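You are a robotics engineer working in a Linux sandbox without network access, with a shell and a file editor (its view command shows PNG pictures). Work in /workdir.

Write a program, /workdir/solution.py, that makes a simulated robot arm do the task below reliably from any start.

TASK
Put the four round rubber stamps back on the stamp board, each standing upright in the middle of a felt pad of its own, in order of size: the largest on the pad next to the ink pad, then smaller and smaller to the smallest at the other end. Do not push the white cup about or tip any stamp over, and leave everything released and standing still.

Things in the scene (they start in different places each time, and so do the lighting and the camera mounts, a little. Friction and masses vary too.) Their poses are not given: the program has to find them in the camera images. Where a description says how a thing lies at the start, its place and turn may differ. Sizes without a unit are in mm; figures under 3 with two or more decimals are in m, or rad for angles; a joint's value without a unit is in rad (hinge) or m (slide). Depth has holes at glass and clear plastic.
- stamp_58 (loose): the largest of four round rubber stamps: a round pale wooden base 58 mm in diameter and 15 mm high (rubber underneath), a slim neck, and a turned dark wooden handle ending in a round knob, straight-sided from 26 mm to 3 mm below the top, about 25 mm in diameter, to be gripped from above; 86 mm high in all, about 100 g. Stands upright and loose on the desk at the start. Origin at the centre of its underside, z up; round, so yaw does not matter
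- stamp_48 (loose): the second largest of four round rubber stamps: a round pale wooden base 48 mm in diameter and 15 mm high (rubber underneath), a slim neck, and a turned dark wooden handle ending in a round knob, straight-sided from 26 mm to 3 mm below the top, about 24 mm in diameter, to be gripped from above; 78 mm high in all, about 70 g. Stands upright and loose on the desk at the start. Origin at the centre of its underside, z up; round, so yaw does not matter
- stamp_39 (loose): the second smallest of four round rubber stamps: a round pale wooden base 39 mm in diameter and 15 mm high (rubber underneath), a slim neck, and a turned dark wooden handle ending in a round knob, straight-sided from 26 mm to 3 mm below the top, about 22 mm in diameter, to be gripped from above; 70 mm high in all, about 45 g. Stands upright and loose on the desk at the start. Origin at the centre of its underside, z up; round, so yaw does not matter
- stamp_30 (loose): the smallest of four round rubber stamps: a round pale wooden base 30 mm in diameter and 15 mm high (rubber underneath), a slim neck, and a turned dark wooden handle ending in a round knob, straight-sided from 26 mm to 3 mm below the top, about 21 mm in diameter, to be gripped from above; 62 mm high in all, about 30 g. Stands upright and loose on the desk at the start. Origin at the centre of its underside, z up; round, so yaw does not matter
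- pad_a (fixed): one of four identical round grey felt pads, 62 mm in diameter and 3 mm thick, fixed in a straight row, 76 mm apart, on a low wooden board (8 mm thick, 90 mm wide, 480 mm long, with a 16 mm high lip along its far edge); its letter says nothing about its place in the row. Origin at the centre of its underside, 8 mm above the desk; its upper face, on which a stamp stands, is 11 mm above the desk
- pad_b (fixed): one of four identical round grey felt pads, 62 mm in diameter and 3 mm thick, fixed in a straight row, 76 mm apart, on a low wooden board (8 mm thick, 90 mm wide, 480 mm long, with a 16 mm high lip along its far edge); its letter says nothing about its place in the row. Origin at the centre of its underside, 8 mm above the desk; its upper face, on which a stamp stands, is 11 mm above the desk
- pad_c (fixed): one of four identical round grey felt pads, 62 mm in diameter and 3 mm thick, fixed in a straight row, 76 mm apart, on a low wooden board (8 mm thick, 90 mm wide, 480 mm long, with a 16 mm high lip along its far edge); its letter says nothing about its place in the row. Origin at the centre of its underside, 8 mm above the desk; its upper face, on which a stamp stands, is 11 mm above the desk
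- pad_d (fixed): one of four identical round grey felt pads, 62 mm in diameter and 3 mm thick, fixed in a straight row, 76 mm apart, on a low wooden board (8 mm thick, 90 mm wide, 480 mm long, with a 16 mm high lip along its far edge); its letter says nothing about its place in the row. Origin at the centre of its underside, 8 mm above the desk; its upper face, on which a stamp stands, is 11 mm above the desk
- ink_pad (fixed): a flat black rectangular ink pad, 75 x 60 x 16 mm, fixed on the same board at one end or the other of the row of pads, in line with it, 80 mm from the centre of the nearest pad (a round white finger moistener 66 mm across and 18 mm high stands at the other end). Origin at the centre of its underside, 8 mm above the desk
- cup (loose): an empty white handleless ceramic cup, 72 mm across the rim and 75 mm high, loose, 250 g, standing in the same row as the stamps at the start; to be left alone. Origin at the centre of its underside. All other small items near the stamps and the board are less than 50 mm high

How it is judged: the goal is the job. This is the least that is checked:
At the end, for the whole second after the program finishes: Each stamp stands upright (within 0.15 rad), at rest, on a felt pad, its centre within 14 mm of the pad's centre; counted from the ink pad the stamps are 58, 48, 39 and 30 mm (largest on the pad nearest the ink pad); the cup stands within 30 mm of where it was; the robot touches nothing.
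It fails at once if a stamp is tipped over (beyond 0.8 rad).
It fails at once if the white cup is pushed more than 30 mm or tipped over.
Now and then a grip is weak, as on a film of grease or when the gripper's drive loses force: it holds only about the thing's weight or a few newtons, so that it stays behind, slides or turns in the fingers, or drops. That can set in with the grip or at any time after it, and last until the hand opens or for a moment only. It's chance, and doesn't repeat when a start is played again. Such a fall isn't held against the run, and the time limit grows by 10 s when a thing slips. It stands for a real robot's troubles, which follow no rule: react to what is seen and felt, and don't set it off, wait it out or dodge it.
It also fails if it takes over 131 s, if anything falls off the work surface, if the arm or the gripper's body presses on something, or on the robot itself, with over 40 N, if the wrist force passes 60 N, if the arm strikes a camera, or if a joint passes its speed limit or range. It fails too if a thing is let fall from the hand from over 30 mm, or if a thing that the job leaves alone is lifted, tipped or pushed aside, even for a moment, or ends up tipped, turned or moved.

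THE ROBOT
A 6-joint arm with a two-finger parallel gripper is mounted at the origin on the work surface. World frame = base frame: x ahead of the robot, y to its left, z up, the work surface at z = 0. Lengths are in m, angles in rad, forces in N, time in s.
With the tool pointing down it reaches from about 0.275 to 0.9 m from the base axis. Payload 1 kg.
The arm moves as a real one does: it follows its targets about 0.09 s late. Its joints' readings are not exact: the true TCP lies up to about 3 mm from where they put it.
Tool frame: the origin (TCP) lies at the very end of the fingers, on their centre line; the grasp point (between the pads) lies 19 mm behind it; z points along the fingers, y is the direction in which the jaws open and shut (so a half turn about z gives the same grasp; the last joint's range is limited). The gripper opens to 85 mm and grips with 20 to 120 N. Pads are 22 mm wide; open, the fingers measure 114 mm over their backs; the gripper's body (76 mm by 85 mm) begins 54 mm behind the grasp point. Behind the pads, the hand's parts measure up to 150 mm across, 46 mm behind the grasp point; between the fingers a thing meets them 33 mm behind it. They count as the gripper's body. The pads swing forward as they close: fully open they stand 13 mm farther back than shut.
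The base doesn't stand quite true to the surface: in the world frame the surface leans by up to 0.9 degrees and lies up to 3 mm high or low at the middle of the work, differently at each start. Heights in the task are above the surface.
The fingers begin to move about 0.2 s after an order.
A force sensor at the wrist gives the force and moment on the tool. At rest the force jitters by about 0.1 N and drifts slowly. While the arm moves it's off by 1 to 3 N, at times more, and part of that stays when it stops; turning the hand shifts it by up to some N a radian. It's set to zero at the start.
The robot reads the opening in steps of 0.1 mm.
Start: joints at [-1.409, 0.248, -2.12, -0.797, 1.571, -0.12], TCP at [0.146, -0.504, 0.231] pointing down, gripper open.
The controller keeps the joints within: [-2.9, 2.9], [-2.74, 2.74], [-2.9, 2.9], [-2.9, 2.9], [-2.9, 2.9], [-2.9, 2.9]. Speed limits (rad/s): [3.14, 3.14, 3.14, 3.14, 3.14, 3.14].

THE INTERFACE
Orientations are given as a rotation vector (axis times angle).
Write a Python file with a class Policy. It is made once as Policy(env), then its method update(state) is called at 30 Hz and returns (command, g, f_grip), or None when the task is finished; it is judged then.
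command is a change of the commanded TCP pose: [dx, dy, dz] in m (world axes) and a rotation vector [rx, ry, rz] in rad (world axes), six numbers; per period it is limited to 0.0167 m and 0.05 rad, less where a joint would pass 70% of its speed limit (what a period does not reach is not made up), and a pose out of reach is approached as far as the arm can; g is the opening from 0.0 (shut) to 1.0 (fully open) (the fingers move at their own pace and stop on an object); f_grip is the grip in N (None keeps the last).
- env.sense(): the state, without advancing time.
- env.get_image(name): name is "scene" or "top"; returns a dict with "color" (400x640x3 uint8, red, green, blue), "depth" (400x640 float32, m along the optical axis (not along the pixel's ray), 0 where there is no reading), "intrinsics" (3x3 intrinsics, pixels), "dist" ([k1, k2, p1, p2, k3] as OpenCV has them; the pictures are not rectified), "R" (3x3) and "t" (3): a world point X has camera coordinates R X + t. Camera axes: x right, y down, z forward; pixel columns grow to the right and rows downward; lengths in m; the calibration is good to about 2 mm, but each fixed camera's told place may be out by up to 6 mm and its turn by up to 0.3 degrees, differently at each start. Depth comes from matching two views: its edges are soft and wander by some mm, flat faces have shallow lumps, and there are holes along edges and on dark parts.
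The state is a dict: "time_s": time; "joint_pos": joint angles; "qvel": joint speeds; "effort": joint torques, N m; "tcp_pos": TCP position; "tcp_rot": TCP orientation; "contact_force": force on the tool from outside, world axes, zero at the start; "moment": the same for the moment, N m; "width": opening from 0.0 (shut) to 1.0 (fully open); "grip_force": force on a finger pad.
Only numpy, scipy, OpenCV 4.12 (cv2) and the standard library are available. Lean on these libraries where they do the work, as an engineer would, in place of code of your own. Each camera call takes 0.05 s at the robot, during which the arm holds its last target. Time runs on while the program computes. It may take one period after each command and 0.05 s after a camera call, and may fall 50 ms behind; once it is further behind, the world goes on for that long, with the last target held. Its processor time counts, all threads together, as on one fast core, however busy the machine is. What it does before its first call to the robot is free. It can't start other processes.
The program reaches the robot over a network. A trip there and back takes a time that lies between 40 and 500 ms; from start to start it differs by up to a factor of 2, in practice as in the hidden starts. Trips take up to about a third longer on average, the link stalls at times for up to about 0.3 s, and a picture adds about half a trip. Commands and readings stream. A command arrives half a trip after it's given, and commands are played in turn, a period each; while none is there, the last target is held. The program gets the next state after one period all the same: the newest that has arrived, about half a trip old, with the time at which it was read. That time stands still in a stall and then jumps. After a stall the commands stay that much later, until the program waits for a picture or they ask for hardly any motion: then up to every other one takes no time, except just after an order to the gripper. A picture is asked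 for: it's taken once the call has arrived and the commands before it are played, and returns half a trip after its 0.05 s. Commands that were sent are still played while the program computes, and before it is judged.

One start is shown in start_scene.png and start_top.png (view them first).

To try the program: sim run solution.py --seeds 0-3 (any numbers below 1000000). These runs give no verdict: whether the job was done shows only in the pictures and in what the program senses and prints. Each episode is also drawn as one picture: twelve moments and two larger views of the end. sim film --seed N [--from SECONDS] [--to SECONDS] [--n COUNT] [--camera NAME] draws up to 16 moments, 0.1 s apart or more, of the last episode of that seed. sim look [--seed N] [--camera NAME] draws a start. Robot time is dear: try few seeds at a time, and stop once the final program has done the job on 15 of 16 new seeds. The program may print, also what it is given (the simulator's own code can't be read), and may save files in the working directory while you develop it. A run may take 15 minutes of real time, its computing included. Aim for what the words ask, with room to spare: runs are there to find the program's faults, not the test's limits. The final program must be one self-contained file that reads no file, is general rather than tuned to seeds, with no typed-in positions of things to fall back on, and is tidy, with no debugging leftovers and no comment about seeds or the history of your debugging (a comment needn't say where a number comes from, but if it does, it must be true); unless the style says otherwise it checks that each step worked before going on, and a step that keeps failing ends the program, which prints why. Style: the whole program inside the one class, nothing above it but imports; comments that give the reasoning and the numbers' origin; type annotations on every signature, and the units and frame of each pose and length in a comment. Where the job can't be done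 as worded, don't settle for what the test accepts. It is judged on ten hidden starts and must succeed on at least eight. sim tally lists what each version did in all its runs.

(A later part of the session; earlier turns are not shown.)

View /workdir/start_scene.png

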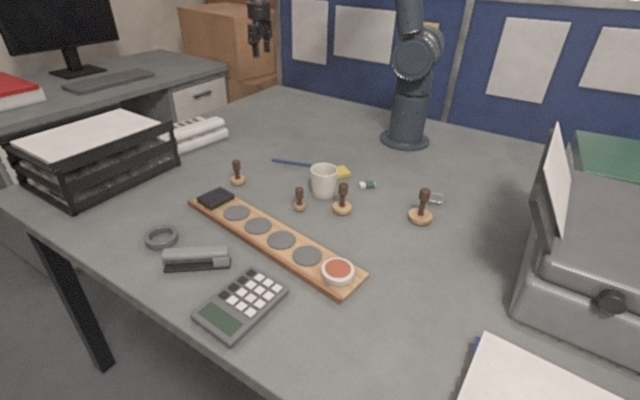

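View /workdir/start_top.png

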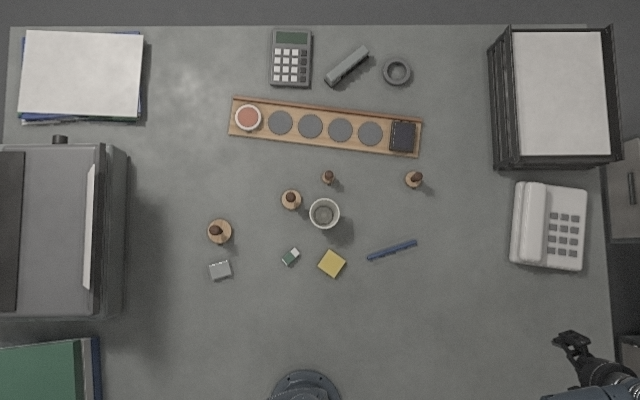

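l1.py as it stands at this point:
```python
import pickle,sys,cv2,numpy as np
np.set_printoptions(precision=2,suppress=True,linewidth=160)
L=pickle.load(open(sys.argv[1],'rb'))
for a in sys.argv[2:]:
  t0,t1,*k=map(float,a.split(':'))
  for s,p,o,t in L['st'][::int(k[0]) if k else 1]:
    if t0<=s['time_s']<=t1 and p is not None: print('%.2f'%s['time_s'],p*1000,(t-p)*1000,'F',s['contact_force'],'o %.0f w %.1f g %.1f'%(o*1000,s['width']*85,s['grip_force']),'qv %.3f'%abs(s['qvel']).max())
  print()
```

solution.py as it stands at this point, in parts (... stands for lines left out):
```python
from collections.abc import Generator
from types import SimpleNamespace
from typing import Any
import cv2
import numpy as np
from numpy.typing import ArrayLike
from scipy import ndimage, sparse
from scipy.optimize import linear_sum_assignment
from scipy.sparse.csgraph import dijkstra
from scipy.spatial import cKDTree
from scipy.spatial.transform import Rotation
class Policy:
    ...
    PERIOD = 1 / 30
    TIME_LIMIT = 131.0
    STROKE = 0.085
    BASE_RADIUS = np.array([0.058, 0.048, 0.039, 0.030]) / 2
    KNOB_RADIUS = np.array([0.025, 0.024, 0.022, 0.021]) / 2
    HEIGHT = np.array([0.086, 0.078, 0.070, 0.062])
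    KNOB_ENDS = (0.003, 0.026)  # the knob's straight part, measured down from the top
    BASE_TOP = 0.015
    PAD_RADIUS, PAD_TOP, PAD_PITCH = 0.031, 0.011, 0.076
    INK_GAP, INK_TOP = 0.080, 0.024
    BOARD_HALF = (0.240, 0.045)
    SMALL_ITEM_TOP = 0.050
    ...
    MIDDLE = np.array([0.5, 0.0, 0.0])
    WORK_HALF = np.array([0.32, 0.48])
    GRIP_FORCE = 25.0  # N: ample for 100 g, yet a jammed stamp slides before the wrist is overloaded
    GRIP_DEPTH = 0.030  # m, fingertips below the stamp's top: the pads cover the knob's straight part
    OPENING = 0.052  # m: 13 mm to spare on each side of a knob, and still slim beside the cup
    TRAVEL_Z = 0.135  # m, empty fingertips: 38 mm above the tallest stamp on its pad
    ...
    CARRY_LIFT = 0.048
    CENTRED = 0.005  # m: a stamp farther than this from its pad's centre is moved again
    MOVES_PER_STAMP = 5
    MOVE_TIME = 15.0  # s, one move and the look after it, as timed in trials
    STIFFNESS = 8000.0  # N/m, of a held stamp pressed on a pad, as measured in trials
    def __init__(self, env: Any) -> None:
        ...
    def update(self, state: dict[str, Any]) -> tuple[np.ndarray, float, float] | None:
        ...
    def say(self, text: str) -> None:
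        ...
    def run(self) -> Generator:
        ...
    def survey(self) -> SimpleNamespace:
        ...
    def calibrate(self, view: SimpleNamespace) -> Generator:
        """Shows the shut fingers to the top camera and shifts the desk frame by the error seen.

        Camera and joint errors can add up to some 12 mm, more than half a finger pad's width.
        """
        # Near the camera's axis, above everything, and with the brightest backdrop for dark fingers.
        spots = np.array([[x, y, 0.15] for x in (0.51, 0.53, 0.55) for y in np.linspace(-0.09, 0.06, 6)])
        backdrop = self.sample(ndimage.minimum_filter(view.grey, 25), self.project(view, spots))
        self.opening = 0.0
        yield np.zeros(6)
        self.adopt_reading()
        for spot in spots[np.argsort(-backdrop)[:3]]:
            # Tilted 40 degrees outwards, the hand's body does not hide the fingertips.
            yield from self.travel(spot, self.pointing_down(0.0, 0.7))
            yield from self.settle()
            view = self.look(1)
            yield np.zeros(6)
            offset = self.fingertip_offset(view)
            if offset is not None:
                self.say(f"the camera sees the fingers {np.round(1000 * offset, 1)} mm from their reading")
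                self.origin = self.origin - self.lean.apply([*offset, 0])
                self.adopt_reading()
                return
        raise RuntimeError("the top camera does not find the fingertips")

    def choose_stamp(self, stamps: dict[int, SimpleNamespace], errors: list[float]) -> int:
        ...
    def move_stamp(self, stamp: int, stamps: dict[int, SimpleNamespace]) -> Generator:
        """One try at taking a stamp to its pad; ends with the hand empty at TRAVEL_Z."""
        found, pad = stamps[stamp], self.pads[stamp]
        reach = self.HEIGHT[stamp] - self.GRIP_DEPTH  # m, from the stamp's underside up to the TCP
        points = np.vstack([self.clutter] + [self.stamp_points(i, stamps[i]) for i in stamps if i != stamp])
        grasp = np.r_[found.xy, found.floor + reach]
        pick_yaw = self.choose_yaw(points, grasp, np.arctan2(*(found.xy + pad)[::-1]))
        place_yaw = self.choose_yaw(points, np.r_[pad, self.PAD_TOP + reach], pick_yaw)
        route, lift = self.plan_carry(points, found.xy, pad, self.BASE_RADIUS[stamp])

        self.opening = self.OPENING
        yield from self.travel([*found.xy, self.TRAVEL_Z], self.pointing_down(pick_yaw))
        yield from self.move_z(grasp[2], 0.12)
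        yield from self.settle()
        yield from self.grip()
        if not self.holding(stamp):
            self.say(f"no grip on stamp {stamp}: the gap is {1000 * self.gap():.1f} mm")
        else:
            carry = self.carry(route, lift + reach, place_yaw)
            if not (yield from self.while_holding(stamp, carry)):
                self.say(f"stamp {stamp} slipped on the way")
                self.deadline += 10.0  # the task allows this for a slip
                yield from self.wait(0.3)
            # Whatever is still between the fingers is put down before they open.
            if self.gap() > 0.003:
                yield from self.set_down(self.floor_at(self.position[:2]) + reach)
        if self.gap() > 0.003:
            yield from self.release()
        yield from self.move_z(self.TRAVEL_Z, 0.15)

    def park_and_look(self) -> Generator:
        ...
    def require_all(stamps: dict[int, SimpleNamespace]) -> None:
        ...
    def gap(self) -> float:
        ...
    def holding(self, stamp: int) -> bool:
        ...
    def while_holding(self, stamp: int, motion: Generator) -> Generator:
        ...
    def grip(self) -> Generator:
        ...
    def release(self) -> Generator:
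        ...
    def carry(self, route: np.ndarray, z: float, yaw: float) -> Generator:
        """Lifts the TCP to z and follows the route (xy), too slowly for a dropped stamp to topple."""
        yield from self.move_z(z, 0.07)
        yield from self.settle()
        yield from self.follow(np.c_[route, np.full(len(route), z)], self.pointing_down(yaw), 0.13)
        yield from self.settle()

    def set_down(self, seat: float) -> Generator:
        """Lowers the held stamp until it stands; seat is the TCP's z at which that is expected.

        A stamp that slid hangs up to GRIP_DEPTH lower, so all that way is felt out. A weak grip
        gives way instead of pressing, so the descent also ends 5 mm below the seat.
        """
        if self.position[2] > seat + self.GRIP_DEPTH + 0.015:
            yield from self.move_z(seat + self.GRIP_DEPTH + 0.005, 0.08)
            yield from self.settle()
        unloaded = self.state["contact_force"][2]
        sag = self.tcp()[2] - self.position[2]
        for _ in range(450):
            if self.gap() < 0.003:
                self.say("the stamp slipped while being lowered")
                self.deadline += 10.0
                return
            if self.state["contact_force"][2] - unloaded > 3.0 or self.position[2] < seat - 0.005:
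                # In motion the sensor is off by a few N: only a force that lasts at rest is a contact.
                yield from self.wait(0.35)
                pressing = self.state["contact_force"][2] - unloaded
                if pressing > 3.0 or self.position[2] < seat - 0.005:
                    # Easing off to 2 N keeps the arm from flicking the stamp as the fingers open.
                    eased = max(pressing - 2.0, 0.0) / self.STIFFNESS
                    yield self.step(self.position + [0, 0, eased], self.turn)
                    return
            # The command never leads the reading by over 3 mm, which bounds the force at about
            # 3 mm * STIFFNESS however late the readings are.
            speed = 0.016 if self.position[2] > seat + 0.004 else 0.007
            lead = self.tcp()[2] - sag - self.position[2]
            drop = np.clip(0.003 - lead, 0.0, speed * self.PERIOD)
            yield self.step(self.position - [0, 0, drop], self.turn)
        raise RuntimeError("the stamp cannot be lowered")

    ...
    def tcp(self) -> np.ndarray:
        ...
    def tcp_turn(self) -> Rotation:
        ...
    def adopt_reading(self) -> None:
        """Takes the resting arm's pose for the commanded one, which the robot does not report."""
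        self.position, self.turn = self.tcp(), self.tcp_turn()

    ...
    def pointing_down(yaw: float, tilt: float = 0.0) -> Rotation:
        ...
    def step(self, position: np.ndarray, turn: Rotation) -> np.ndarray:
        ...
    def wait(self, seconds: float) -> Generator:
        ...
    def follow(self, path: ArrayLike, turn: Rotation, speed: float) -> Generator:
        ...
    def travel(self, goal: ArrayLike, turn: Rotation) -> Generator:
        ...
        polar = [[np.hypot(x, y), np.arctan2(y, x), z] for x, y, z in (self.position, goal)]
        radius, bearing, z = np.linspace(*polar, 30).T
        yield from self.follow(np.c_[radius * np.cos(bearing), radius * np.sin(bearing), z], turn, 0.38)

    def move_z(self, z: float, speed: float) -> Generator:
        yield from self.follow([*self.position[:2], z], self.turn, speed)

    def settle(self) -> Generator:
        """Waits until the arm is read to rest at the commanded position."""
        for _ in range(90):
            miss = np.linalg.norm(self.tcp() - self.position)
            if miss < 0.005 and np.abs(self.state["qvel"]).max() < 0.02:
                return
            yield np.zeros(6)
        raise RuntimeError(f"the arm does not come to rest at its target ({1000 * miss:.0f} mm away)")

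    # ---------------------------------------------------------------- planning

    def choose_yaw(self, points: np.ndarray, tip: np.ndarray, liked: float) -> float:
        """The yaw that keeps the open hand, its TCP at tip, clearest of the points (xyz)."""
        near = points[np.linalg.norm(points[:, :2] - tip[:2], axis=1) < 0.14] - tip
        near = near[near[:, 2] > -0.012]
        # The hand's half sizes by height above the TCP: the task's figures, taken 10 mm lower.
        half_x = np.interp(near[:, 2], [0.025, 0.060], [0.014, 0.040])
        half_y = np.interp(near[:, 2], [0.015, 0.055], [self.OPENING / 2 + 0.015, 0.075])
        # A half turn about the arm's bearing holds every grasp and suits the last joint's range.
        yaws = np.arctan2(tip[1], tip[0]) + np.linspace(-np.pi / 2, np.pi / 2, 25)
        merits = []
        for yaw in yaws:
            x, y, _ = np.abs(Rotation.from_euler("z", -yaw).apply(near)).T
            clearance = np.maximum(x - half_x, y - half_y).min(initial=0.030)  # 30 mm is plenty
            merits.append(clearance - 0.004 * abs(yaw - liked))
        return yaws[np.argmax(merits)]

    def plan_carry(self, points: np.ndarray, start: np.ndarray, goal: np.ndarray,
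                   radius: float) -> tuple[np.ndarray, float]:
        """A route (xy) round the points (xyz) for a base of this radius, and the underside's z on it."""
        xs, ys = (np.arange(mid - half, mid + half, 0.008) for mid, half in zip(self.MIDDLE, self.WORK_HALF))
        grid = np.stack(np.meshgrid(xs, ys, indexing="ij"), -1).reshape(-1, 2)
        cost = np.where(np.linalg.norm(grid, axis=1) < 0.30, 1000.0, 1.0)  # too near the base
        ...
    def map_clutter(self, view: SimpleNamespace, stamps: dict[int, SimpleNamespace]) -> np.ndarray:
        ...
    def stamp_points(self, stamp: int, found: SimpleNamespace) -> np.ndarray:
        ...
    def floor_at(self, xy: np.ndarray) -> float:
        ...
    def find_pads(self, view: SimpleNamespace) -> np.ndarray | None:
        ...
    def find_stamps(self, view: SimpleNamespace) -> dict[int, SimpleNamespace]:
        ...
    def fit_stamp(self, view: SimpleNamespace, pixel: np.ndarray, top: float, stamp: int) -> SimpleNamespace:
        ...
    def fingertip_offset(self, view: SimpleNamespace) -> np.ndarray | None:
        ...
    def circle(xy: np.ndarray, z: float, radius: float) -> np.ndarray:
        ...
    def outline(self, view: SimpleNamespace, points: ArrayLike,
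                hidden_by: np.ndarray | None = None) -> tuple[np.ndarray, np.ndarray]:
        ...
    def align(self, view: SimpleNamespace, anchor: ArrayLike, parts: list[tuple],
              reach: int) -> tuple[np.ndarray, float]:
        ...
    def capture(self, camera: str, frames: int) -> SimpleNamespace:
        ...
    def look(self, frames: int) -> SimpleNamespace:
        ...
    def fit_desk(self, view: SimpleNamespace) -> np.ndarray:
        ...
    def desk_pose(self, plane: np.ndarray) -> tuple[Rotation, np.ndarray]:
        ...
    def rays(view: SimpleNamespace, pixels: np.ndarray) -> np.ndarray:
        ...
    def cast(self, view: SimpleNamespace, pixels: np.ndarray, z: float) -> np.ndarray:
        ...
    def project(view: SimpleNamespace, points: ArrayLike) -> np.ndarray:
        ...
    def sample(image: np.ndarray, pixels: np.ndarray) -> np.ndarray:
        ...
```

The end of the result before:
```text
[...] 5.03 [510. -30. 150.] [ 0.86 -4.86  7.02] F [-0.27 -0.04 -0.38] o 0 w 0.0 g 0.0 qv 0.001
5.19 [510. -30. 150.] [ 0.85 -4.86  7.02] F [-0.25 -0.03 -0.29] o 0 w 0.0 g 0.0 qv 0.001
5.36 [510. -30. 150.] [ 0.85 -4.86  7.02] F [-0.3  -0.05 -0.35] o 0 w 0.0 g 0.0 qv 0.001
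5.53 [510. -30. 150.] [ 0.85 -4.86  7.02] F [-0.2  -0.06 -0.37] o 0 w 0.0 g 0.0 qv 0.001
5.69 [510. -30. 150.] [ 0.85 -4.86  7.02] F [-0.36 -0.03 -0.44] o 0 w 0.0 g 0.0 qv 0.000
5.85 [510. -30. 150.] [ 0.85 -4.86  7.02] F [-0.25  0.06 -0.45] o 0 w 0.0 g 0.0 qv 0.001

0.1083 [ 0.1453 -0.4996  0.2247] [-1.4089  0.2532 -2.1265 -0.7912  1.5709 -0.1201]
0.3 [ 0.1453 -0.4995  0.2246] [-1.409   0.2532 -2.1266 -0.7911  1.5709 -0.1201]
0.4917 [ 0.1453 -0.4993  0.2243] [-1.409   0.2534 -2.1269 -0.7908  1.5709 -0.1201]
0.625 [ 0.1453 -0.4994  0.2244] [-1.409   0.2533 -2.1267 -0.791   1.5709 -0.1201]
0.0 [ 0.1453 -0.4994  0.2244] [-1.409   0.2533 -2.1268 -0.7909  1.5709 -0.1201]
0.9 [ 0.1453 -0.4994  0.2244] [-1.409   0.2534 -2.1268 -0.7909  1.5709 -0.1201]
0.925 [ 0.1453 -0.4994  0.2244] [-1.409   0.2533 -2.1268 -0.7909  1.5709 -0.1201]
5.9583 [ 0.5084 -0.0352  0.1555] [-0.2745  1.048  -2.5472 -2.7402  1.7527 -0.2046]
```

```bash
cd /workdir; python3 - <<'E'
s=open('solution.py').read()
a=s.index("    def settle(self)");b=s.index("    # ---------------------------------------------------------------- planning")
s=s[:a]+'''    def settle(self) -> Generator:
        """Waits until the arm has been read to rest near its target for 0.12 s of the robot's time."""
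        since = self.state["time_s"]
        for _ in range(120):
            yield np.zeros(6)
            if np.linalg.norm(self.tcp() - self.position) > 0.020 or np.abs(self.state["qvel"]).max() > 0.025:
                since = self.state["time_s"]
            elif self.state["time_s"] > since + 0.12:
                return
        raise RuntimeError("the arm does not come to rest at its target")

    def trim(self, tolerance: float) -> Generator:
        """Brings the reading within tolerance (m) of the target.

        The arm rests up to some 7 mm from its command, depending on its posture, as seen in trials.
        """
        goal, turn = self.position, self.turn
        yield from self.settle()
        for _ in range(3):
            if np.linalg.norm(self.tcp() - goal) < tolerance:
                return
            self.adopt_reading()
            yield from self.follow(goal, turn, 0.05)
            yield from self.settle()
        if np.linalg.norm(self.tcp() - goal) > 0.005:
            raise RuntimeError("the arm does not reach its target")

'''+s[b:]
s=s.replace('''        yield from self.move_z(grasp[2], 0.12)
        yield from self.settle()
''','''        yield from self.trim(0.003)
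        yield from self.move_z(grasp[2], 0.12)
        yield from self.trim(0.0015)
''')
s=s.replace('''self.pointing_down(yaw), 0.13)
        yield from self.settle()
''','''self.pointing_down(yaw), 0.13)
        yield from self.trim(0.0015)
''')
s=s.replace("for x in (0.51, 0.53, 0.55)","for x in (0.525, 0.545)")
s=s.replace('''            # The command never leads the reading by over 3 mm, which bounds the force at about
            # 3 mm * STIFFNESS however late the readings are.
''','''            # Once the command leads the reading by 3 mm it only creeps, which holds the force near
            # 3 mm * STIFFNESS however late the readings are.
''').replace("np.clip(0.003 - lead, 0.0, speed * self.PERIOD)","np.clip(0.003 - lead, 0.002 * self.PERIOD, speed * self.PERIOD)")
s=s.replace("Takes the resting arm's pose for the commanded one, which the robot does not report.","Counts further commands from the pose at which the arm is read to rest.")
open('solution.py','w').write(s)
E
cat solution.py tail.py > dbg.py; time sim run dbg.py --seeds 1-4
```

```text
seed 1: ran (68.9 s, 0.82 s of it while the program computed)
  peaks (forces smoothed over 0.04 s; joint_speed as a share of its limit): {'wrist_N': 9.41, 'joint_speed': 0.7}
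  printed:
          {0: '0.84/0', 1: '0.66/0', 2: '0.74/0', 3: '0.72/0'} []
      3.6 s: the camera sees the fingers [-7.6  5.6] mm from their reading
      3.6 s: distance from the pads' centres, largest stamp first (mm): 338.0, 294.5, 202.8, 255.3
          release z 67.8 F [-3.968  1.585  7.762] grip 25.2
          {0: '0.69/11', 1: '0.68/0', 2: '0.73/0', 3: '0.73/0'} [[-1.9, -1.6]]
     19.3 s: distance from the pads' centres, largest stamp first (mm): 2.5, 294.1, 203.0, 255.2
          release z 54.2 F [0.318 0.188 1.182] grip 13.3
          {0: '0.69/11', 1: '0.74/11', 2: '0.73/0', 3: '0.71/0'} [[-2.2, -1.4], [0.5, 1.0]]
     36.3 s: distance from the pads' centres, largest stamp first (mm): 2.6, 1.1, 202.8, 255.2
          release z 51.8 F [-5.22   0.833  8.224] grip 25.4
          {0: '0.69/11', 1: '0.75/11', 2: '0.69/11', 3: '0.72/0'} [[-2.0, -1.4], [0.4, 1.1], [0.4, -2.0]]
     50.7 s: distance from the pads' centres, largest stamp first (mm): 2.5, 1.2, 2.0, 255.0
          release z 42.6 F [-4.289  0.304  7.699] grip 24.7
          {0: '0.68/11', 1: '0.75/11', 2: '0.70/11', 3: '0.73/11'} [[-2.4, -1.2], [0.7, 0.8], [0.4, -2.1], [2.0, -4.3]]
     67.5 s: distance from the pads' centres, largest stamp first (mm): 2.7, 1.0, 2.1, 4.7
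     67.5 s: done
    /workdir/logs/15966_6559.pkl
seed 2: ran (71.5 s, 1.05 s of it while the program computed)
  peaks (forces smoothed over 0.04 s; joint_speed as a share of its limit): {'wrist_N': 15.44, 'joint_speed': 0.7}
  printed:
          {0: '0.86/0', 1: '0.57/0', 2: '0.55/0', 3: '0.67/0'} []
      3.9 s: the camera sees the fingers [ 3.5 -2.6] mm from their reading
      3.9 s: distance from the pads' centres, largest stamp first (mm): 180.0, 402.7, 268.8, 399.1
          release z 66.9 F [-3.946  0.022  7.894] grip 25.5
          {0: '0.74/11', 1: '0.56/0', 2: '0.60/0', 3: '0.71/0'} [[-1.5, -1.7]]
     19.0 s: distance from the pads' centres, largest stamp first (mm): 2.3, 402.8, 268.9, 398.9
          release z 59.2 F [-8.802  1.927 12.813] grip 26.1
          {0: '0.74/11', 1: '0.77/11', 2: '0.58/0', 3: '0.72/0'} [[-1.5, -1.6], [0.2, -0.2]]
     36.0 s: distance from the pads' centres, largest stamp first (mm): 2.1, 0.2, 268.8, 399.0
          release z 50.4 F [-4.407  0.667  7.733] grip 26.0
          {0: '0.75/11', 1: '0.79/11', 2: '0.70/11', 3: '0.71/0'} [[-1.4, -1.5], [0.2, -0.2], [0.5, -0.5]]
     53.3 s: distance from the pads' centres, largest stamp first (mm): 2.1, 0.3, 0.7, 399.0
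          release z 43.8 F [-3.516  0.37   7.041] grip 25.7
          {0: '0.74/11', 1: '0.78/11', 2: '0.70/11', 3: '0.75/11'} [[-1.6, -1.6], [-0.0, -0.1], [0.7, -0.6], [-3.0, 2.7]]
     70.1 s: distance from the pads' centres, largest stamp first (mm): 2.3, 0.1, 0.9, 4.0
     70.1 s: done
    /workdir/logs/15955_6561.pkl
seed 3: ran (66.28 s, 0.83 s of it while the program computed)
  peaks (forces smoothed over 0.04 s; joint_speed as a share of its limit): {'wrist_N': 10.7, 'joint_speed': 0.7}
  printed:
          {0: '0.74/0', 1: '0.80/0', 2: '0.66/0', 3: '0.72/0'} []
      3.5 s: the camera sees the fingers [-0.8 -5.2] mm from their reading
      3.5 s: distance from the pads' centres, largest stamp first (mm): 156.0, 268.0, 302.5, 445.5
          release z 68.0 F [-4.712  0.32   8.179] grip 25.4
          {0: '0.69/11', 1: '0.81/0', 2: '0.66/0', 3: '0.72/0'} [[-1.7, -0.1]]
     17.0 s: distance from the pads' centres, largest stamp first (mm): 1.7, 267.9, 302.6, 445.4
          release z 58.8 F [-5.466  0.306  9.184] grip 25.6
          {0: '0.71/11', 1: '0.84/11', 2: '0.66/0', 3: '0.74/0'} [[-1.5, -0.0], [-1.3, 3.4]]
     33.7 s: distance from the pads' centres, largest stamp first (mm): 1.5, 3.6, 302.5, 445.7
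          release z 51.6 F [-4.395  0.355  7.464] grip 27.2
          {0: '0.70/11', 1: '0.85/11', 2: '0.74/11', 3: '0.71/0'} [[-1.5, 0.0], [-1.2, 3.5], [-0.5, 0.9]]
     47.7 s: distance from the pads' centres, largest stamp first (mm): 1.5, 3.7, 1.0, 445.5
          release z 42.4 F [-4.606  1.444  7.623] grip 26.5
          {0: '0.69/11', 1: '0.84/11', 2: '0.74/11', 3: '0.71/11'} [[-1.6, -0.1], [-1.1, 3.4], [-0.5, 1.1], [-0.6, 2.3]]
     64.9 s: distance from the pads' centres, largest stamp first (mm): 1.6, 3.6, 1.3, 2.4
     64.9 s: done
    /workdir/logs/15949_6558.pkl
seed 4: ran (65.03 s, 0.81 s of it while the program computed)
  peaks (forces smoothed over 0.04 s; joint_speed as a share of its limit): {'wrist_N': 11.51, 'joint_speed': 0.39}
  printed:
          {0: '0.46/0', 1: '0.57/0', 2: '0.63/0', 3: '0.56/0'} []
      3.4 s: the camera sees the fingers [-4.3  0.9] mm from their reading
      3.4 s: distance from the pads' centres, largest stamp first (mm): 529.7, 319.7, 152.9, 139.1
          release z 67.6 F [-4.666  2.309  9.043] grip 28.7
          {0: '0.61/11', 1: '0.60/0', 2: '0.67/0', 3: '0.62/0'} [[-2.6, 1.0]]
     22.1 s: distance from the pads' centres, largest stamp first (mm): 2.7, 319.6, 152.2, 139.1
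          release z 59.9 F [-5.114  2.596  9.67 ] grip 25.6
          {0: '0.61/11', 1: '0.65/11', 2: '0.66/0', 3: '0.65/0'} [[-2.6, 1.2], [0.0, -1.1]]
     37.1 s: distance from the pads' centres, largest stamp first (mm): 2.9, 1.1, 152.1, 139.1
          release z 51.4 F [-3.457  1.08   8.185] grip 26.8
          {0: '0.61/11', 1: '0.66/11', 2: '0.66/11', 3: '0.65/0'} [[-2.5, 1.1], [-0.2, -1.2], [0.6, -2.1]]
     50.2 s: distance from the pads' centres, largest stamp first (mm): 2.8, 1.2, 2.2, 139.2
          release z 43.6 F [-4.165  0.829  8.824] grip 25.0
          {0: '0.55/11', 1: '0.69/11', 2: '0.63/11', 3: '0.60/11'} [[-2.6, 1.3], [-0.3, -1.0], [0.8, -2.1], [-0.0, -3.0]]
     63.7 s: distance from the pads' centres, largest stamp first (mm): 2.9, 1.0, 2.3, 3.0
     63.7 s: done
    /workdir/logs/15950_6562.pkl
seed 1 drawn, picture: /workdir/pics/film_11_1.png
seed 2 drawn, picture: /workdir/pics/film_11_2.png
seed 3 drawn, picture: /workdir/pics/film_11_3.png
seed 4 drawn, picture: /workdir/pics/film_11_4.png
4 run

real	2m3.729s
user	0m0.039s
sys	0m0.023s
```

```bash
cd /workdir; python3 - <<'E'
import pickle,glob,numpy as np
np.set_printoptions(precision=2,suppress=True,linewidth=160)
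for f in sorted(glob.glob('logs/159*')):
    L=pickle.load(open(f,'rb'));print(f)
    last=-9
    for s,p,o,t in L['st']:
        if abs(s['qvel']).max()>1.8 and s['time_s']>last+.3: last=s['time_s'];print(last,s['qvel'],s['joint_pos'],t)
    q=np.array([s[0]['joint_pos'] for s in L['st']]);print(q.min(0),q.max(0))
E
python3 l1.py logs/15966_6559.pkl 22.5:34.5:5;python3 l1.py logs/15966_6559.pkl 60:65:3
```

View /workdir/pics/film_11_4.png

```text
logs/15949_6558.pkl
3.9917 [-0.27 -1.04 -0.11  1.95  0.   -0.43] [-0.21  0.85 -2.48 -2.33  1.69 -0.2 ] [ 0.53 -0.03  0.15]
4.325 [-0.17 -0.68  0.41  2.12 -0.27 -0.33] [-0.29  0.54 -2.43 -1.61  1.64 -0.33] [ 0.5  -0.07  0.14]
[-1.41  0.19 -2.87 -2.6   1.57 -0.67] [ 0.26  1.   -1.75 -0.79  1.76  0.69]
logs/15950_6562.pkl
[-1.41  0.11 -2.77 -2.57  1.56 -1.68] [ 0.55  0.96 -1.52 -0.78  1.8   0.25]
logs/15955_6561.pkl
4.3417 [-0.1  -1.06 -0.18  1.88  0.03 -0.2 ] [-0.04  0.86 -2.53 -2.38  1.61 -0.04] [0.52 0.05 0.15]
4.6667 [-0.05 -0.81  0.33  2.16 -0.07 -0.16] [-0.07  0.53 -2.51 -1.68  1.6  -0.11] [0.48 0.04 0.14]
[-1.41  0.14 -2.81 -2.64  1.57 -1.41] [ 0.56  1.   -1.65 -0.79  1.74  0.69]
logs/15966_6559.pkl
4.0583 [ 0.39 -1.11 -0.23  1.9  -0.19  0.26] [-0.03  0.81 -2.56 -2.3   1.59 -0.03] [0.49 0.06 0.15]
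4.3833 [ 0.29 -0.85  0.22  2.09  0.01  0.23] [ 0.08  0.47 -2.56 -1.61  1.56  0.06] [0.43 0.1  0.14]
[-1.41  0.12 -2.78 -2.61  1.56 -1.15] [ 0.53  0.99 -1.71 -0.79  1.74  0.94]
22.54 [ 487.42 -256.42   50.85] [0.01 0.   0.01] F [0.18 0.45 0.08] o 52 w 52.0 g 0.0 qv 0.011
22.72 [ 486.58 -256.51   49.85] [0.59 0.27 0.87] F [0.12 0.27 0.14] o 52 w 52.0 g 0.0 qv 0.003
22.88 [ 485.16 -256.65   48.15] [1.64 0.69 2.  ] F [0.45 0.49 0.44] o 52 w 52.0 g 0.0 qv 0.019
23.05 [ 485.03 -256.67   48.  ] [-0.16  0.63 -0.17] F [ 0.15  0.56 -0.16] o 52 w 52.0 g 0.0 qv 0.010
23.21 [ 485.03 -256.67   48.  ] [-0.36  0.25 -0.28] F [0.29 0.53 0.2 ] o 0 w 52.0 g 0.0 qv 0.003
23.38 [ 485.03 -256.67   48.  ] [-0.44  0.11 -0.28] F [0.17 0.4  0.27] o 0 w 52.0 g 0.0 qv 0.001
23.55 [ 485.03 -256.67   48.  ] [-0.55 -0.03 -0.3 ] F [0.29 0.52 0.23] o 0 w 31.3 g 0.0 qv 0.001
23.72 [ 485.03 -256.67   48.  ] [-0.62 -0.15 -0.29] F [ 0.05  0.11 -0.2 ] o 0 w 22.8 g 24.9 qv 0.007
23.88 [ 485.03 -256.67   48.86] [-0.62 -0.15 -1.16] F [0.27 0.4  0.12] o 0 w 22.8 g 24.9 qv 0.005
24.05 [ 485.03 -256.67   56.12] [-0.62 -0.14 -8.41] F [ 0.35  0.32 -0.23] o 0 w 22.8 g 24.9 qv 0.007
24.21 [ 485.03 -256.67   67.43] [ -1.13   0.19 -13.77] F [ 0.01  0.15 -0.4 ] o 0 w 22.8 g 24.8 qv 0.189
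24.38 [ 485.03 -256.67   78.86] [ -0.64  -0.27 -12.3 ] F [ 0.32  0.09 -0.76] o 0 w 22.8 g 24.9 qv 0.194
24.54 [ 485.03 -256.67   89.92] [ -1.16   0.01 -11.94] F [ 0.56 -0.01 -1.23] o 0 w 22.8 g 24.9 qv 0.194
24.71 [ 485.03 -256.67   95.63] [-2.07  0.43 -7.08] F [-0.55  0.11 -0.63] o 0 w 22.8 g 24.7 qv 0.163
24.88 [ 485.03 -256.67   96.  ] [-1.1  -0.05 -0.67] F [ 0.36  0.29 -0.36] o 0 w 23.1 g 13.7 qv 0.037
25.05 [ 485.   -256.64   96.  ] [-1.22 -0.01 -0.68] F [ 0.14  0.39 -0.67] o 0 w 23.1 g 13.4 qv 0.006
25.21 [ 481.56 -252.67   96.  ] [ 2.45 -4.16 -0.51] F [ 0.26  0.34 -0.58] o 0 w 23.1 g 13.3 qv 0.014
25.38 [ 472.45 -236.64   96.  ] [  8.37 -17.69  -0.21] F [ 0.05 -0.04 -0.78] o 0 w 23.1 g 13.3 qv 0.234
25.54 [ 468.39 -215.46   96.  ] [  3.28 -23.02  -0.51] F [-0.03 -0.43 -1.77] o 0 w 23.1 g 13.3 qv 0.407
25.71 [ 468.01 -193.81   96.  ] [ -0.56 -23.61  -0.26] F [ 0.61 -0.84 -1.  ] o 0 w 23.1 g 13.3 qv 0.479
25.88 [ 468.   -172.15   96.  ] [ -0.89 -22.64  -0.11] F [ 0.75  0.62 -1.06] o 0 w 23.1 g 13.3 qv 0.498
26.05 [ 468.   -150.49   96.  ] [ -0.82 -22.76  -0.04] F [1.27 0.04 0.05] o 0 w 23.1 g 13.3 qv 0.508
26.21 [ 468.   -128.83   96.  ] [ -0.76 -23.98   0.03] F [ 1.09  0.28 -0.94] o 0 w 23.1 g 13.3 qv 0.514
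26.38 [ 468.08 -107.18   96.  ] [ -0.73 -24.02   0.09] F [-0.1   0.31 -1.3 ] o 0 w 23.1 g 13.3 qv 0.523
26.54 [469.78 -85.63  96.  ] [ -2.26 -23.93   0.13] F [-0.65 -0.08 -1.01] o 0 w 23.1 g 13.3 qv 0.530
26.71 [477.99 -65.76  96.  ] [ -8.88 -22.21   0.09] F [-1.05 -0.1  -0.02] o 0 w 23.1 g 13.3 qv 0.545
26.80 [491.64 -48.99  96.  ] [-20.14 -27.35   0.2 ] F [-1.3  -0.2  -0.39] o 0 w 23.1 g 13.3 qv 0.544
27.04 [507.23 -33.97  96.  ] [-24.3  -25.55   1.88] F [-1.54 -1.65  0.03] o 0 w 23.1 g 13.3 qv 0.320
27.21 [525.07 -21.82  96.  ] [-28.95 -23.19   1.26] F [ 0.64  0.11 -0.1 ] o 0 w 23.1 g 13.3 qv 0.490
27.38 [545.96 -16.64  96.  ] [-32.96 -13.12   0.97] F [-0.15  0.7   0.26] o 0 w 23.1 g 13.3 qv 0.459
27.55 [567.6  -16.02  96.  ] [-35.61  -3.87   0.77] F [ 0.57 -0.34 -0.54] o 0 w 23.1 g 13.3 qv 0.382
27.71 [589.26 -16.    96.  ] [-37.07  -1.25   0.58] F [-0.04  0.13 -0.17] o 0 w 23.1 g 13.3 qv 0.409
27.88 [610.92 -16.    96.  ] [-36.19  -1.15   0.28] F [-0.25 -0.32 -0.47] o 0 w 23.1 g 13.3 qv 0.419
28.04 [632.58 -16.13  96.  ] [-37.45  -1.06   0.  ] F [ 0.38  0.29 -0.63] o 0 w 23.1 g 13.3 qv 0.425
28.22 [651.08 -16.94  96.  ] [-33.41  -0.28  -0.33] F [ 0.13  0.91 -0.04] o 0 w 23.1 g 13.3 qv 0.436
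28.35 [656.3  -17.62  96.  ] [-21.5    0.2   -0.58] F [ 0.89 -0.29 -1.02] o 0 w 23.1 g 13.3 qv 0.431
28.55 [656.33 -17.63  96.  ] [-3.71 -0.8  -0.81] F [ 0.75 -0.54 -0.44] o 0 w 23.1 g 13.3 qv 0.139
28.72 [656.33 -17.63  96.  ] [-1.53 -0.52 -0.65] F [-0.02 -0.01 -0.55] o 0 w 23.1 g 13.3 qv 0.008
28.88 [655.38 -17.92  95.6 ] [-0.07  0.05  0.12] F [ 0.09 -0.1  -0.49] o 0 w 23.1 g 13.3 qv 0.006
29.05 [656.27 -17.64  95.97] [-0.32  0.04 -0.25] F [ 0.21  0.13 -0.92] o 0 w 23.1 g 13.3 qv 0.022
29.22 [656.33 -17.63  96.  ] [0.74 0.37 0.24] F [-0.04  0.2  -0.72] o 0 w 23.1 g 13.3 qv 0.007
29.38 [656.33 -17.63  93.87] [0.76 0.39 2.32] F [-0.01  0.23 -0.63] o 0 w 23.1 g 13.3 qv 0.001
29.54 [656.33 -17.63  91.2 ] [-0.09  0.5   2.23] F [ 0.08  0.1  -1.  ] o 0 w 23.1 g 13.3 qv 0.039
29.70 [656.33 -17.63  88.53] [0.7  0.39 2.95] F [ 0.41  0.13 -0.57] o 0 w 23.1 g 13.3 qv 0.051
29.88 [656.33 -17.63  85.87] [1.3  0.32 3.16] F [ 0.26  0.09 -0.51] o 0 w 23.1 g 13.3 qv 0.042
30.04 [656.33 -17.63  83.56] [1.64 0.27 3.23] F [ 0.34  0.09 -0.41] o 0 w 23.1 g 13.3 qv 0.034
30.22 [656.33 -17.63  81.18] [1.33 0.31 2.91] F [ 0.09  0.21 -0.6 ] o 0 w 23.1 g 13.3 qv 0.028
30.38 [656.33 -17.63  78.55] [1.16 0.33 3.23] F [ 0.39  0.19 -0.3 ] o 0 w 23.1 g 13.3 qv 0.035
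30.55 [656.33 -17.63  75.88] [0.89 0.37 2.86] F [ 0.13  0.19 -0.53] o 0 w 23.1 g 13.3 qv 0.035
30.71 [656.33 -17.63  73.22] [0.89 0.36 3.02] F [-0.18  0.07 -0.29] o 0 w 23.1 g 13.3 qv 0.034
30.88 [656.33 -17.63  70.55] [0.86 0.37 3.  ] F [-0.04  0.05 -0.51] o 0 w 23.1 g 13.3 qv 0.034
31.05 [656.33 -17.63  67.88] [0.85 0.37 2.86] F [ 0.05  0.21 -0.56] o 0 w 23.1 g 13.3 qv 0.036
31.22 [656.33 -17.63  65.22] [0.85 0.37 2.86] F [-0.01  0.16 -0.27] o 0 w 23.1 g 13.3 qv 0.034
31.38 [656.33 -17.63  62.55] [0.85 0.37 2.86] F [-0.08 -0.07 -0.2 ] o 0 w 23.1 g 13.3 qv 0.033
31.55 [656.33 -17.63  61.38] [0.78 0.37 1.37] F [ 0.14  0.02 -0.53] o 0 w 23.1 g 13.3 qv 0.026
31.72 [656.33 -17.63  60.22] [0.87 0.36 1.46] F [-0.09 -0.07 -0.33] o 0 w 23.1 g 13.3 qv 0.013
31.88 [656.33 -17.63  59.05] [0.82 0.37 1.47] F [-0.05  0.13 -0.32] o 0 w 23.1 g 13.3 qv 0.015
32.05 [656.33 -17.63  57.88] [0.79 0.37 1.38] F [-0.01  0.02 -0.55] o 0 w 23.1 g 13.3 qv 0.014
32.22 [656.33 -17.63  56.72] [0.77 0.37 1.35] F [-0.23 -0.06 -0.45] o 0 w 23.1 g 13.3 qv 0.015
32.38 [656.33 -17.63  55.55] [1.12 0.35 1.88] F [-0.41  0.3   1.23] o 0 w 23.1 g 13.8 qv 0.016
32.54 [656.33 -17.63  54.38] [1.11 0.27 1.84] F [0.04 0.1  1.46] o 0 w 23.1 g 13.6 qv 0.017
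32.71 [656.33 -17.63  53.92] [1.02 0.35 0.97] F [ 0.04 -0.01  1.41] o 0 w 23.1 g 13.4 qv 0.016
32.88 [656.33 -17.63  53.92] [0.9  0.4  0.27] F [0.31 0.15 1.22] o 0 w 23.1 g 13.3 qv 0.001
33.04 [656.33 -17.63  53.92] [0.9  0.4  0.27] F [0.34 0.05 1.05] o 52 w 23.1 g 13.3 qv 0.002
33.21 [656.33 -17.63  53.92] [0.91 0.4  0.27] F [0.37 0.18 1.17] o 52 w 23.1 g 13.3 qv 0.001
33.38 [656.33 -17.63  53.92] [ 0.51  0.39 -0.17] F [-0.25 -0.05 -0.09] o 52 w 38.8 g 0.0 qv 0.007
33.54 [656.33 -17.63  55.7 ] [ 0.5   0.4  -1.98] F [-0.16  0.23 -0.02] o 52 w 52.0 g 0.0 qv 0.002
33.72 [656.33 -17.63  70.85] [  0.35   0.41 -16.94] F [ 0.26  0.21 -0.4 ] o 52 w 52.0 g 0.0 qv 0.063
33.88 [656.33 -17.63  94.46] [  0.1    0.45 -25.08] F [-0.05 -0.37  0.21] o 52 w 52.0 g 0.0 qv 0.308
34.04 [656.33 -17.63 118.06] [ -0.49   0.57 -25.03] F [-0.7  -0.66 -0.6 ] o 52 w 52.0 g 0.0 qv 0.322
34.21 [656.33 -17.63 133.21] [ -0.53   0.59 -16.38] F [-0.3  -0.6  -0.21] o 52 w 52.0 g 0.0 qv 0.299
34.38 [656.27 -17.71 135.  ] [ 0.86  0.52 -0.73] F [-0.05 -0.48  0.57] o 52 w 52.0 g 0.0 qv 0.103

60.08 [648.92 134.19  74.34] [ 0.83 -1.2   2.53] F [-0.26  0.69 -0.24] o 0 w 20.0 g 24.5 qv 0.019
60.17 [648.92 134.19  73.53] [ 0.76 -1.2   2.53] F [-0.43  0.46 -0.27] o 0 w 20.0 g 24.5 qv 0.024
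60.27 [648.92 134.19  72.48] [ 0.79 -1.22  2.53] F [-0.46  0.5  -0.14] o 0 w 20.0 g 24.5 qv 0.023
60.37 [648.92 134.19  71.58] [ 0.79 -1.2   2.53] F [-0.07  0.5  -0.17] o 0 w 20.0 g 24.5 qv 0.027
60.48 [648.92 134.19  70.5 ] [ 0.86 -1.22  2.53] F [-0.15  0.18 -0.33] o 0 w 20.0 g 24.5 qv 0.024
60.58 [648.92 134.19  69.33] [ 0.51 -1.24  2.53] F [-0.47  0.43 -0.44] o 0 w 20.0 g 24.5 qv 0.024
60.67 [648.92 134.19  68.58] [ 0.8  -1.22  2.53] F [-0.25  0.98  0.15] o 0 w 20.0 g 24.5 qv 0.029
60.77 [648.92 134.19  67.1 ] [ 0.5  -1.26  2.53] F [-0.48  0.54 -0.16] o 0 w 20.0 g 24.5 qv 0.019
60.87 [648.92 134.19  66.69] [ 0.91 -1.21  2.53] F [-0.32  0.37  0.15] o 0 w 20.0 g 24.5 qv 0.033
60.97 [648.92 134.19  65.15] [ 0.51 -1.28  2.41] F [-0.22  0.86 -0.58] o 0 w 20.0 g 24.5 qv 0.017
61.07 [648.92 134.19  64.66] [ 0.94 -1.21  2.69] F [-0.48  0.83  0.15] o 0 w 20.0 g 24.5 qv 0.039
61.17 [648.92 134.19  63.46] [ 0.61 -1.27  2.09] F [-0.44  0.79 -0.57] o 0 w 20.0 g 24.5 qv 0.025
61.27 [648.92 134.19  62.42] [ 0.6  -1.26  2.66] F [-0.16  0.63 -0.02] o 0 w 20.0 g 24.5 qv 0.030
61.29 [648.92 134.19  62.22] [ 0.84 -1.22  2.9 ] F [-0.18  0.54  0.24] o 0 w 20.0 g 24.5 qv 0.039
61.47 [648.92 134.19  61.09] [ 0.34 -1.3   1.57] F [-0.3   0.45 -0.42] o 0 w 20.0 g 24.5 qv 0.008
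61.57 [648.92 134.19  60.42] [ 0.89 -1.24  2.77] F [-0.09  0.32 -0.09] o 0 w 20.0 g 24.5 qv 0.016
61.67 [648.92 134.19  59.53] [ 0.85 -1.24  2.53] F [-0.02  0.23 -0.01] o 0 w 20.0 g 24.5 qv 0.035
61.77 [648.92 134.19  58.11] [ 0.46 -1.3   2.53] F [-0.09  0.45 -0.36] o 0 w 20.0 g 24.5 qv 0.022
61.87 [648.92 134.19  57.58] [ 0.92 -1.26  2.53] F [-0.11  0.67  0.34] o 0 w 20.0 g 24.5 qv 0.032
61.97 [648.92 134.19  55.98] [ 0.34 -1.36  2.36] F [-0.45  0.58 -0.59] o 0 w 20.0 g 24.5 qv 0.014
62.08 [648.92 134.19  55.55] [ 0.98 -1.29  2.53] F [-0.21  0.45  0.54] o 0 w 20.0 g 24.5 qv 0.034
62.17 [648.92 134.19  53.95] [ 0.35 -1.37  2.26] F [-0.02  0.64 -0.55] o 0 w 20.0 g 24.5 qv 0.021
62.26 [648.92 134.19  53.29] [ 0.79 -1.31  2.72] F [-0.25  0.55  0.28] o 0 w 20.0 g 24.5 qv 0.045
62.37 [648.92 134.19  52.15] [ 0.47 -1.36  2.01] F [ 0.16  0.84 -0.73] o 0 w 20.0 g 24.5 qv 0.031
62.48 [648.92 134.19  51.02] [ 0.6  -1.34  2.62] F [-0.2   0.7  -0.38] o 0 w 20.0 g 24.5 qv 0.038
62.57 [648.92 134.19  50.35] [ 0.69 -1.35  2.24] F [-0.2   0.51  0.07] o 0 w 20.0 g 24.5 qv 0.037
62.67 [648.92 134.19  48.75] [ 0.17 -1.4   2.34] F [-0.11  0.57 -0.52] o 0 w 20.0 g 24.5 qv 0.015
62.77 [648.92 134.19  48.55] [ 0.83 -1.32  2.54] F [ 0.3   0.95 -0.17] o 0 w 20.0 g 24.5 qv 0.031
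62.87 [648.92 134.19  46.95] [ 0.12 -1.42  2.06] F [-0.16  0.74 -0.74] o 0 w 20.0 g 24.5 qv 0.024
62.96 [648.92 134.19  46.32] [ 0.42 -1.37  2.53] F [-0.16  0.45  0.25] o 0 w 20.0 g 24.5 qv 0.041
63.08 [648.92 134.19  45.64] [ 0.16 -1.43  1.55] F [-0.29  0.58 -0.35] o 0 w 20.0 g 24.5 qv 0.029
63.17 [648.92 134.19  44.94] [ 0.15 -1.41  1.53] F [-0.03  0.62 -0.35] o 0 w 20.0 g 24.5 qv 0.024
63.27 [648.92 134.19  44.24] [ 0.25 -1.41  1.71] F [ 0.03  0.38 -0.25] o 0 w 20.0 g 24.5 qv 0.015
63.37 [648.92 134.19  43.54] [ 0.15 -1.42  1.66] F [-0.22  0.5  -0.17] o 0 w 20.0 g 24.5 qv 0.016
63.48 [648.92 134.19  42.84] [ 0.26 -1.4   1.66] F [-0.32  0.57 -0.41] o 0 w 20.0 g 24.5 qv 0.016
63.57 [648.92 134.19  42.14] [ 0.53 -1.4   1.94] F [-0.13  0.49 -0.24] o 0 w 20.0 g 24.5 qv 0.014
63.66 [648.92 134.19  41.44] [ 0.6  -1.38  2.04] F [-0.22  0.59 -0.05] o 0 w 20.0 g 24.5 qv 0.013
63.77 [648.92 134.19  40.74] [ 0.7  -1.35  2.  ] F [-0.29  0.54  1.17] o 0 w 20.0 g 24.5 qv 0.027
63.88 [648.92 134.19  40.27] [ 1.03 -1.21  2.39] F [-2.23  0.66  3.66] o 0 w 20.0 g 24.5 qv 0.015
63.98 [648.92 134.19  40.27] [ 1.37 -1.14  2.34] F [-3.65  0.3   6.46] o 0 w 20.0 g 24.6 qv 0.022
64.07 [648.92 134.19  40.27] [ 1.61 -1.08  2.32] F [-4.37  0.37  7.71] o 0 w 20.0 g 24.7 qv 0.002
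64.16 [648.92 134.19  40.27] [ 1.61 -1.09  2.32] F [-4.42  0.41  7.71] o 0 w 20.0 g 24.7 qv 0.001
64.28 [648.92 134.19  41.01] [ 1.61 -1.09  1.58] F [-4.28  0.41  7.75] o 52 w 20.0 g 24.7 qv 0.003
64.37 [648.92 134.19  41.01] [ 1.61 -1.08  1.58] F [-4.23  0.37  7.7 ] o 52 w 20.0 g 24.7 qv 0.001
64.47 [648.92 134.19  41.01] [ 1.61 -1.08  1.58] F [-4.26  0.37  7.68] o 52 w 20.0 g 24.7 qv 0.001
64.57 [648.92 134.19  41.01] [ 1.18 -1.38  0.54] F [-0.02  0.2  -0.43] o 52 w 27.1 g 0.0 qv 0.040
64.67 [648.92 134.19  41.01] [ 1.58 -1.18  1.18] F [0.54 0.8  0.65] o 52 w 41.9 g 0.0 qv 0.022
64.78 [648.92 134.19  41.81] [ 0.77 -1.47 -0.56] F [-0.55  0.22 -0.45] o 52 w 51.9 g 0.0 qv 0.007
64.87 [648.92 134.19  47.06] [ 1.57 -1.25 -4.82] F [0.11 0.79 1.02] o 52 w 52.0 g 0.0 qv 0.003
64.97 [648.92 134.19  58.58] [  0.39  -1.4  -17.36] F [ 0.17  0.97 -0.46] o 52 w 52.0 g 0.0 qv 0.098
```

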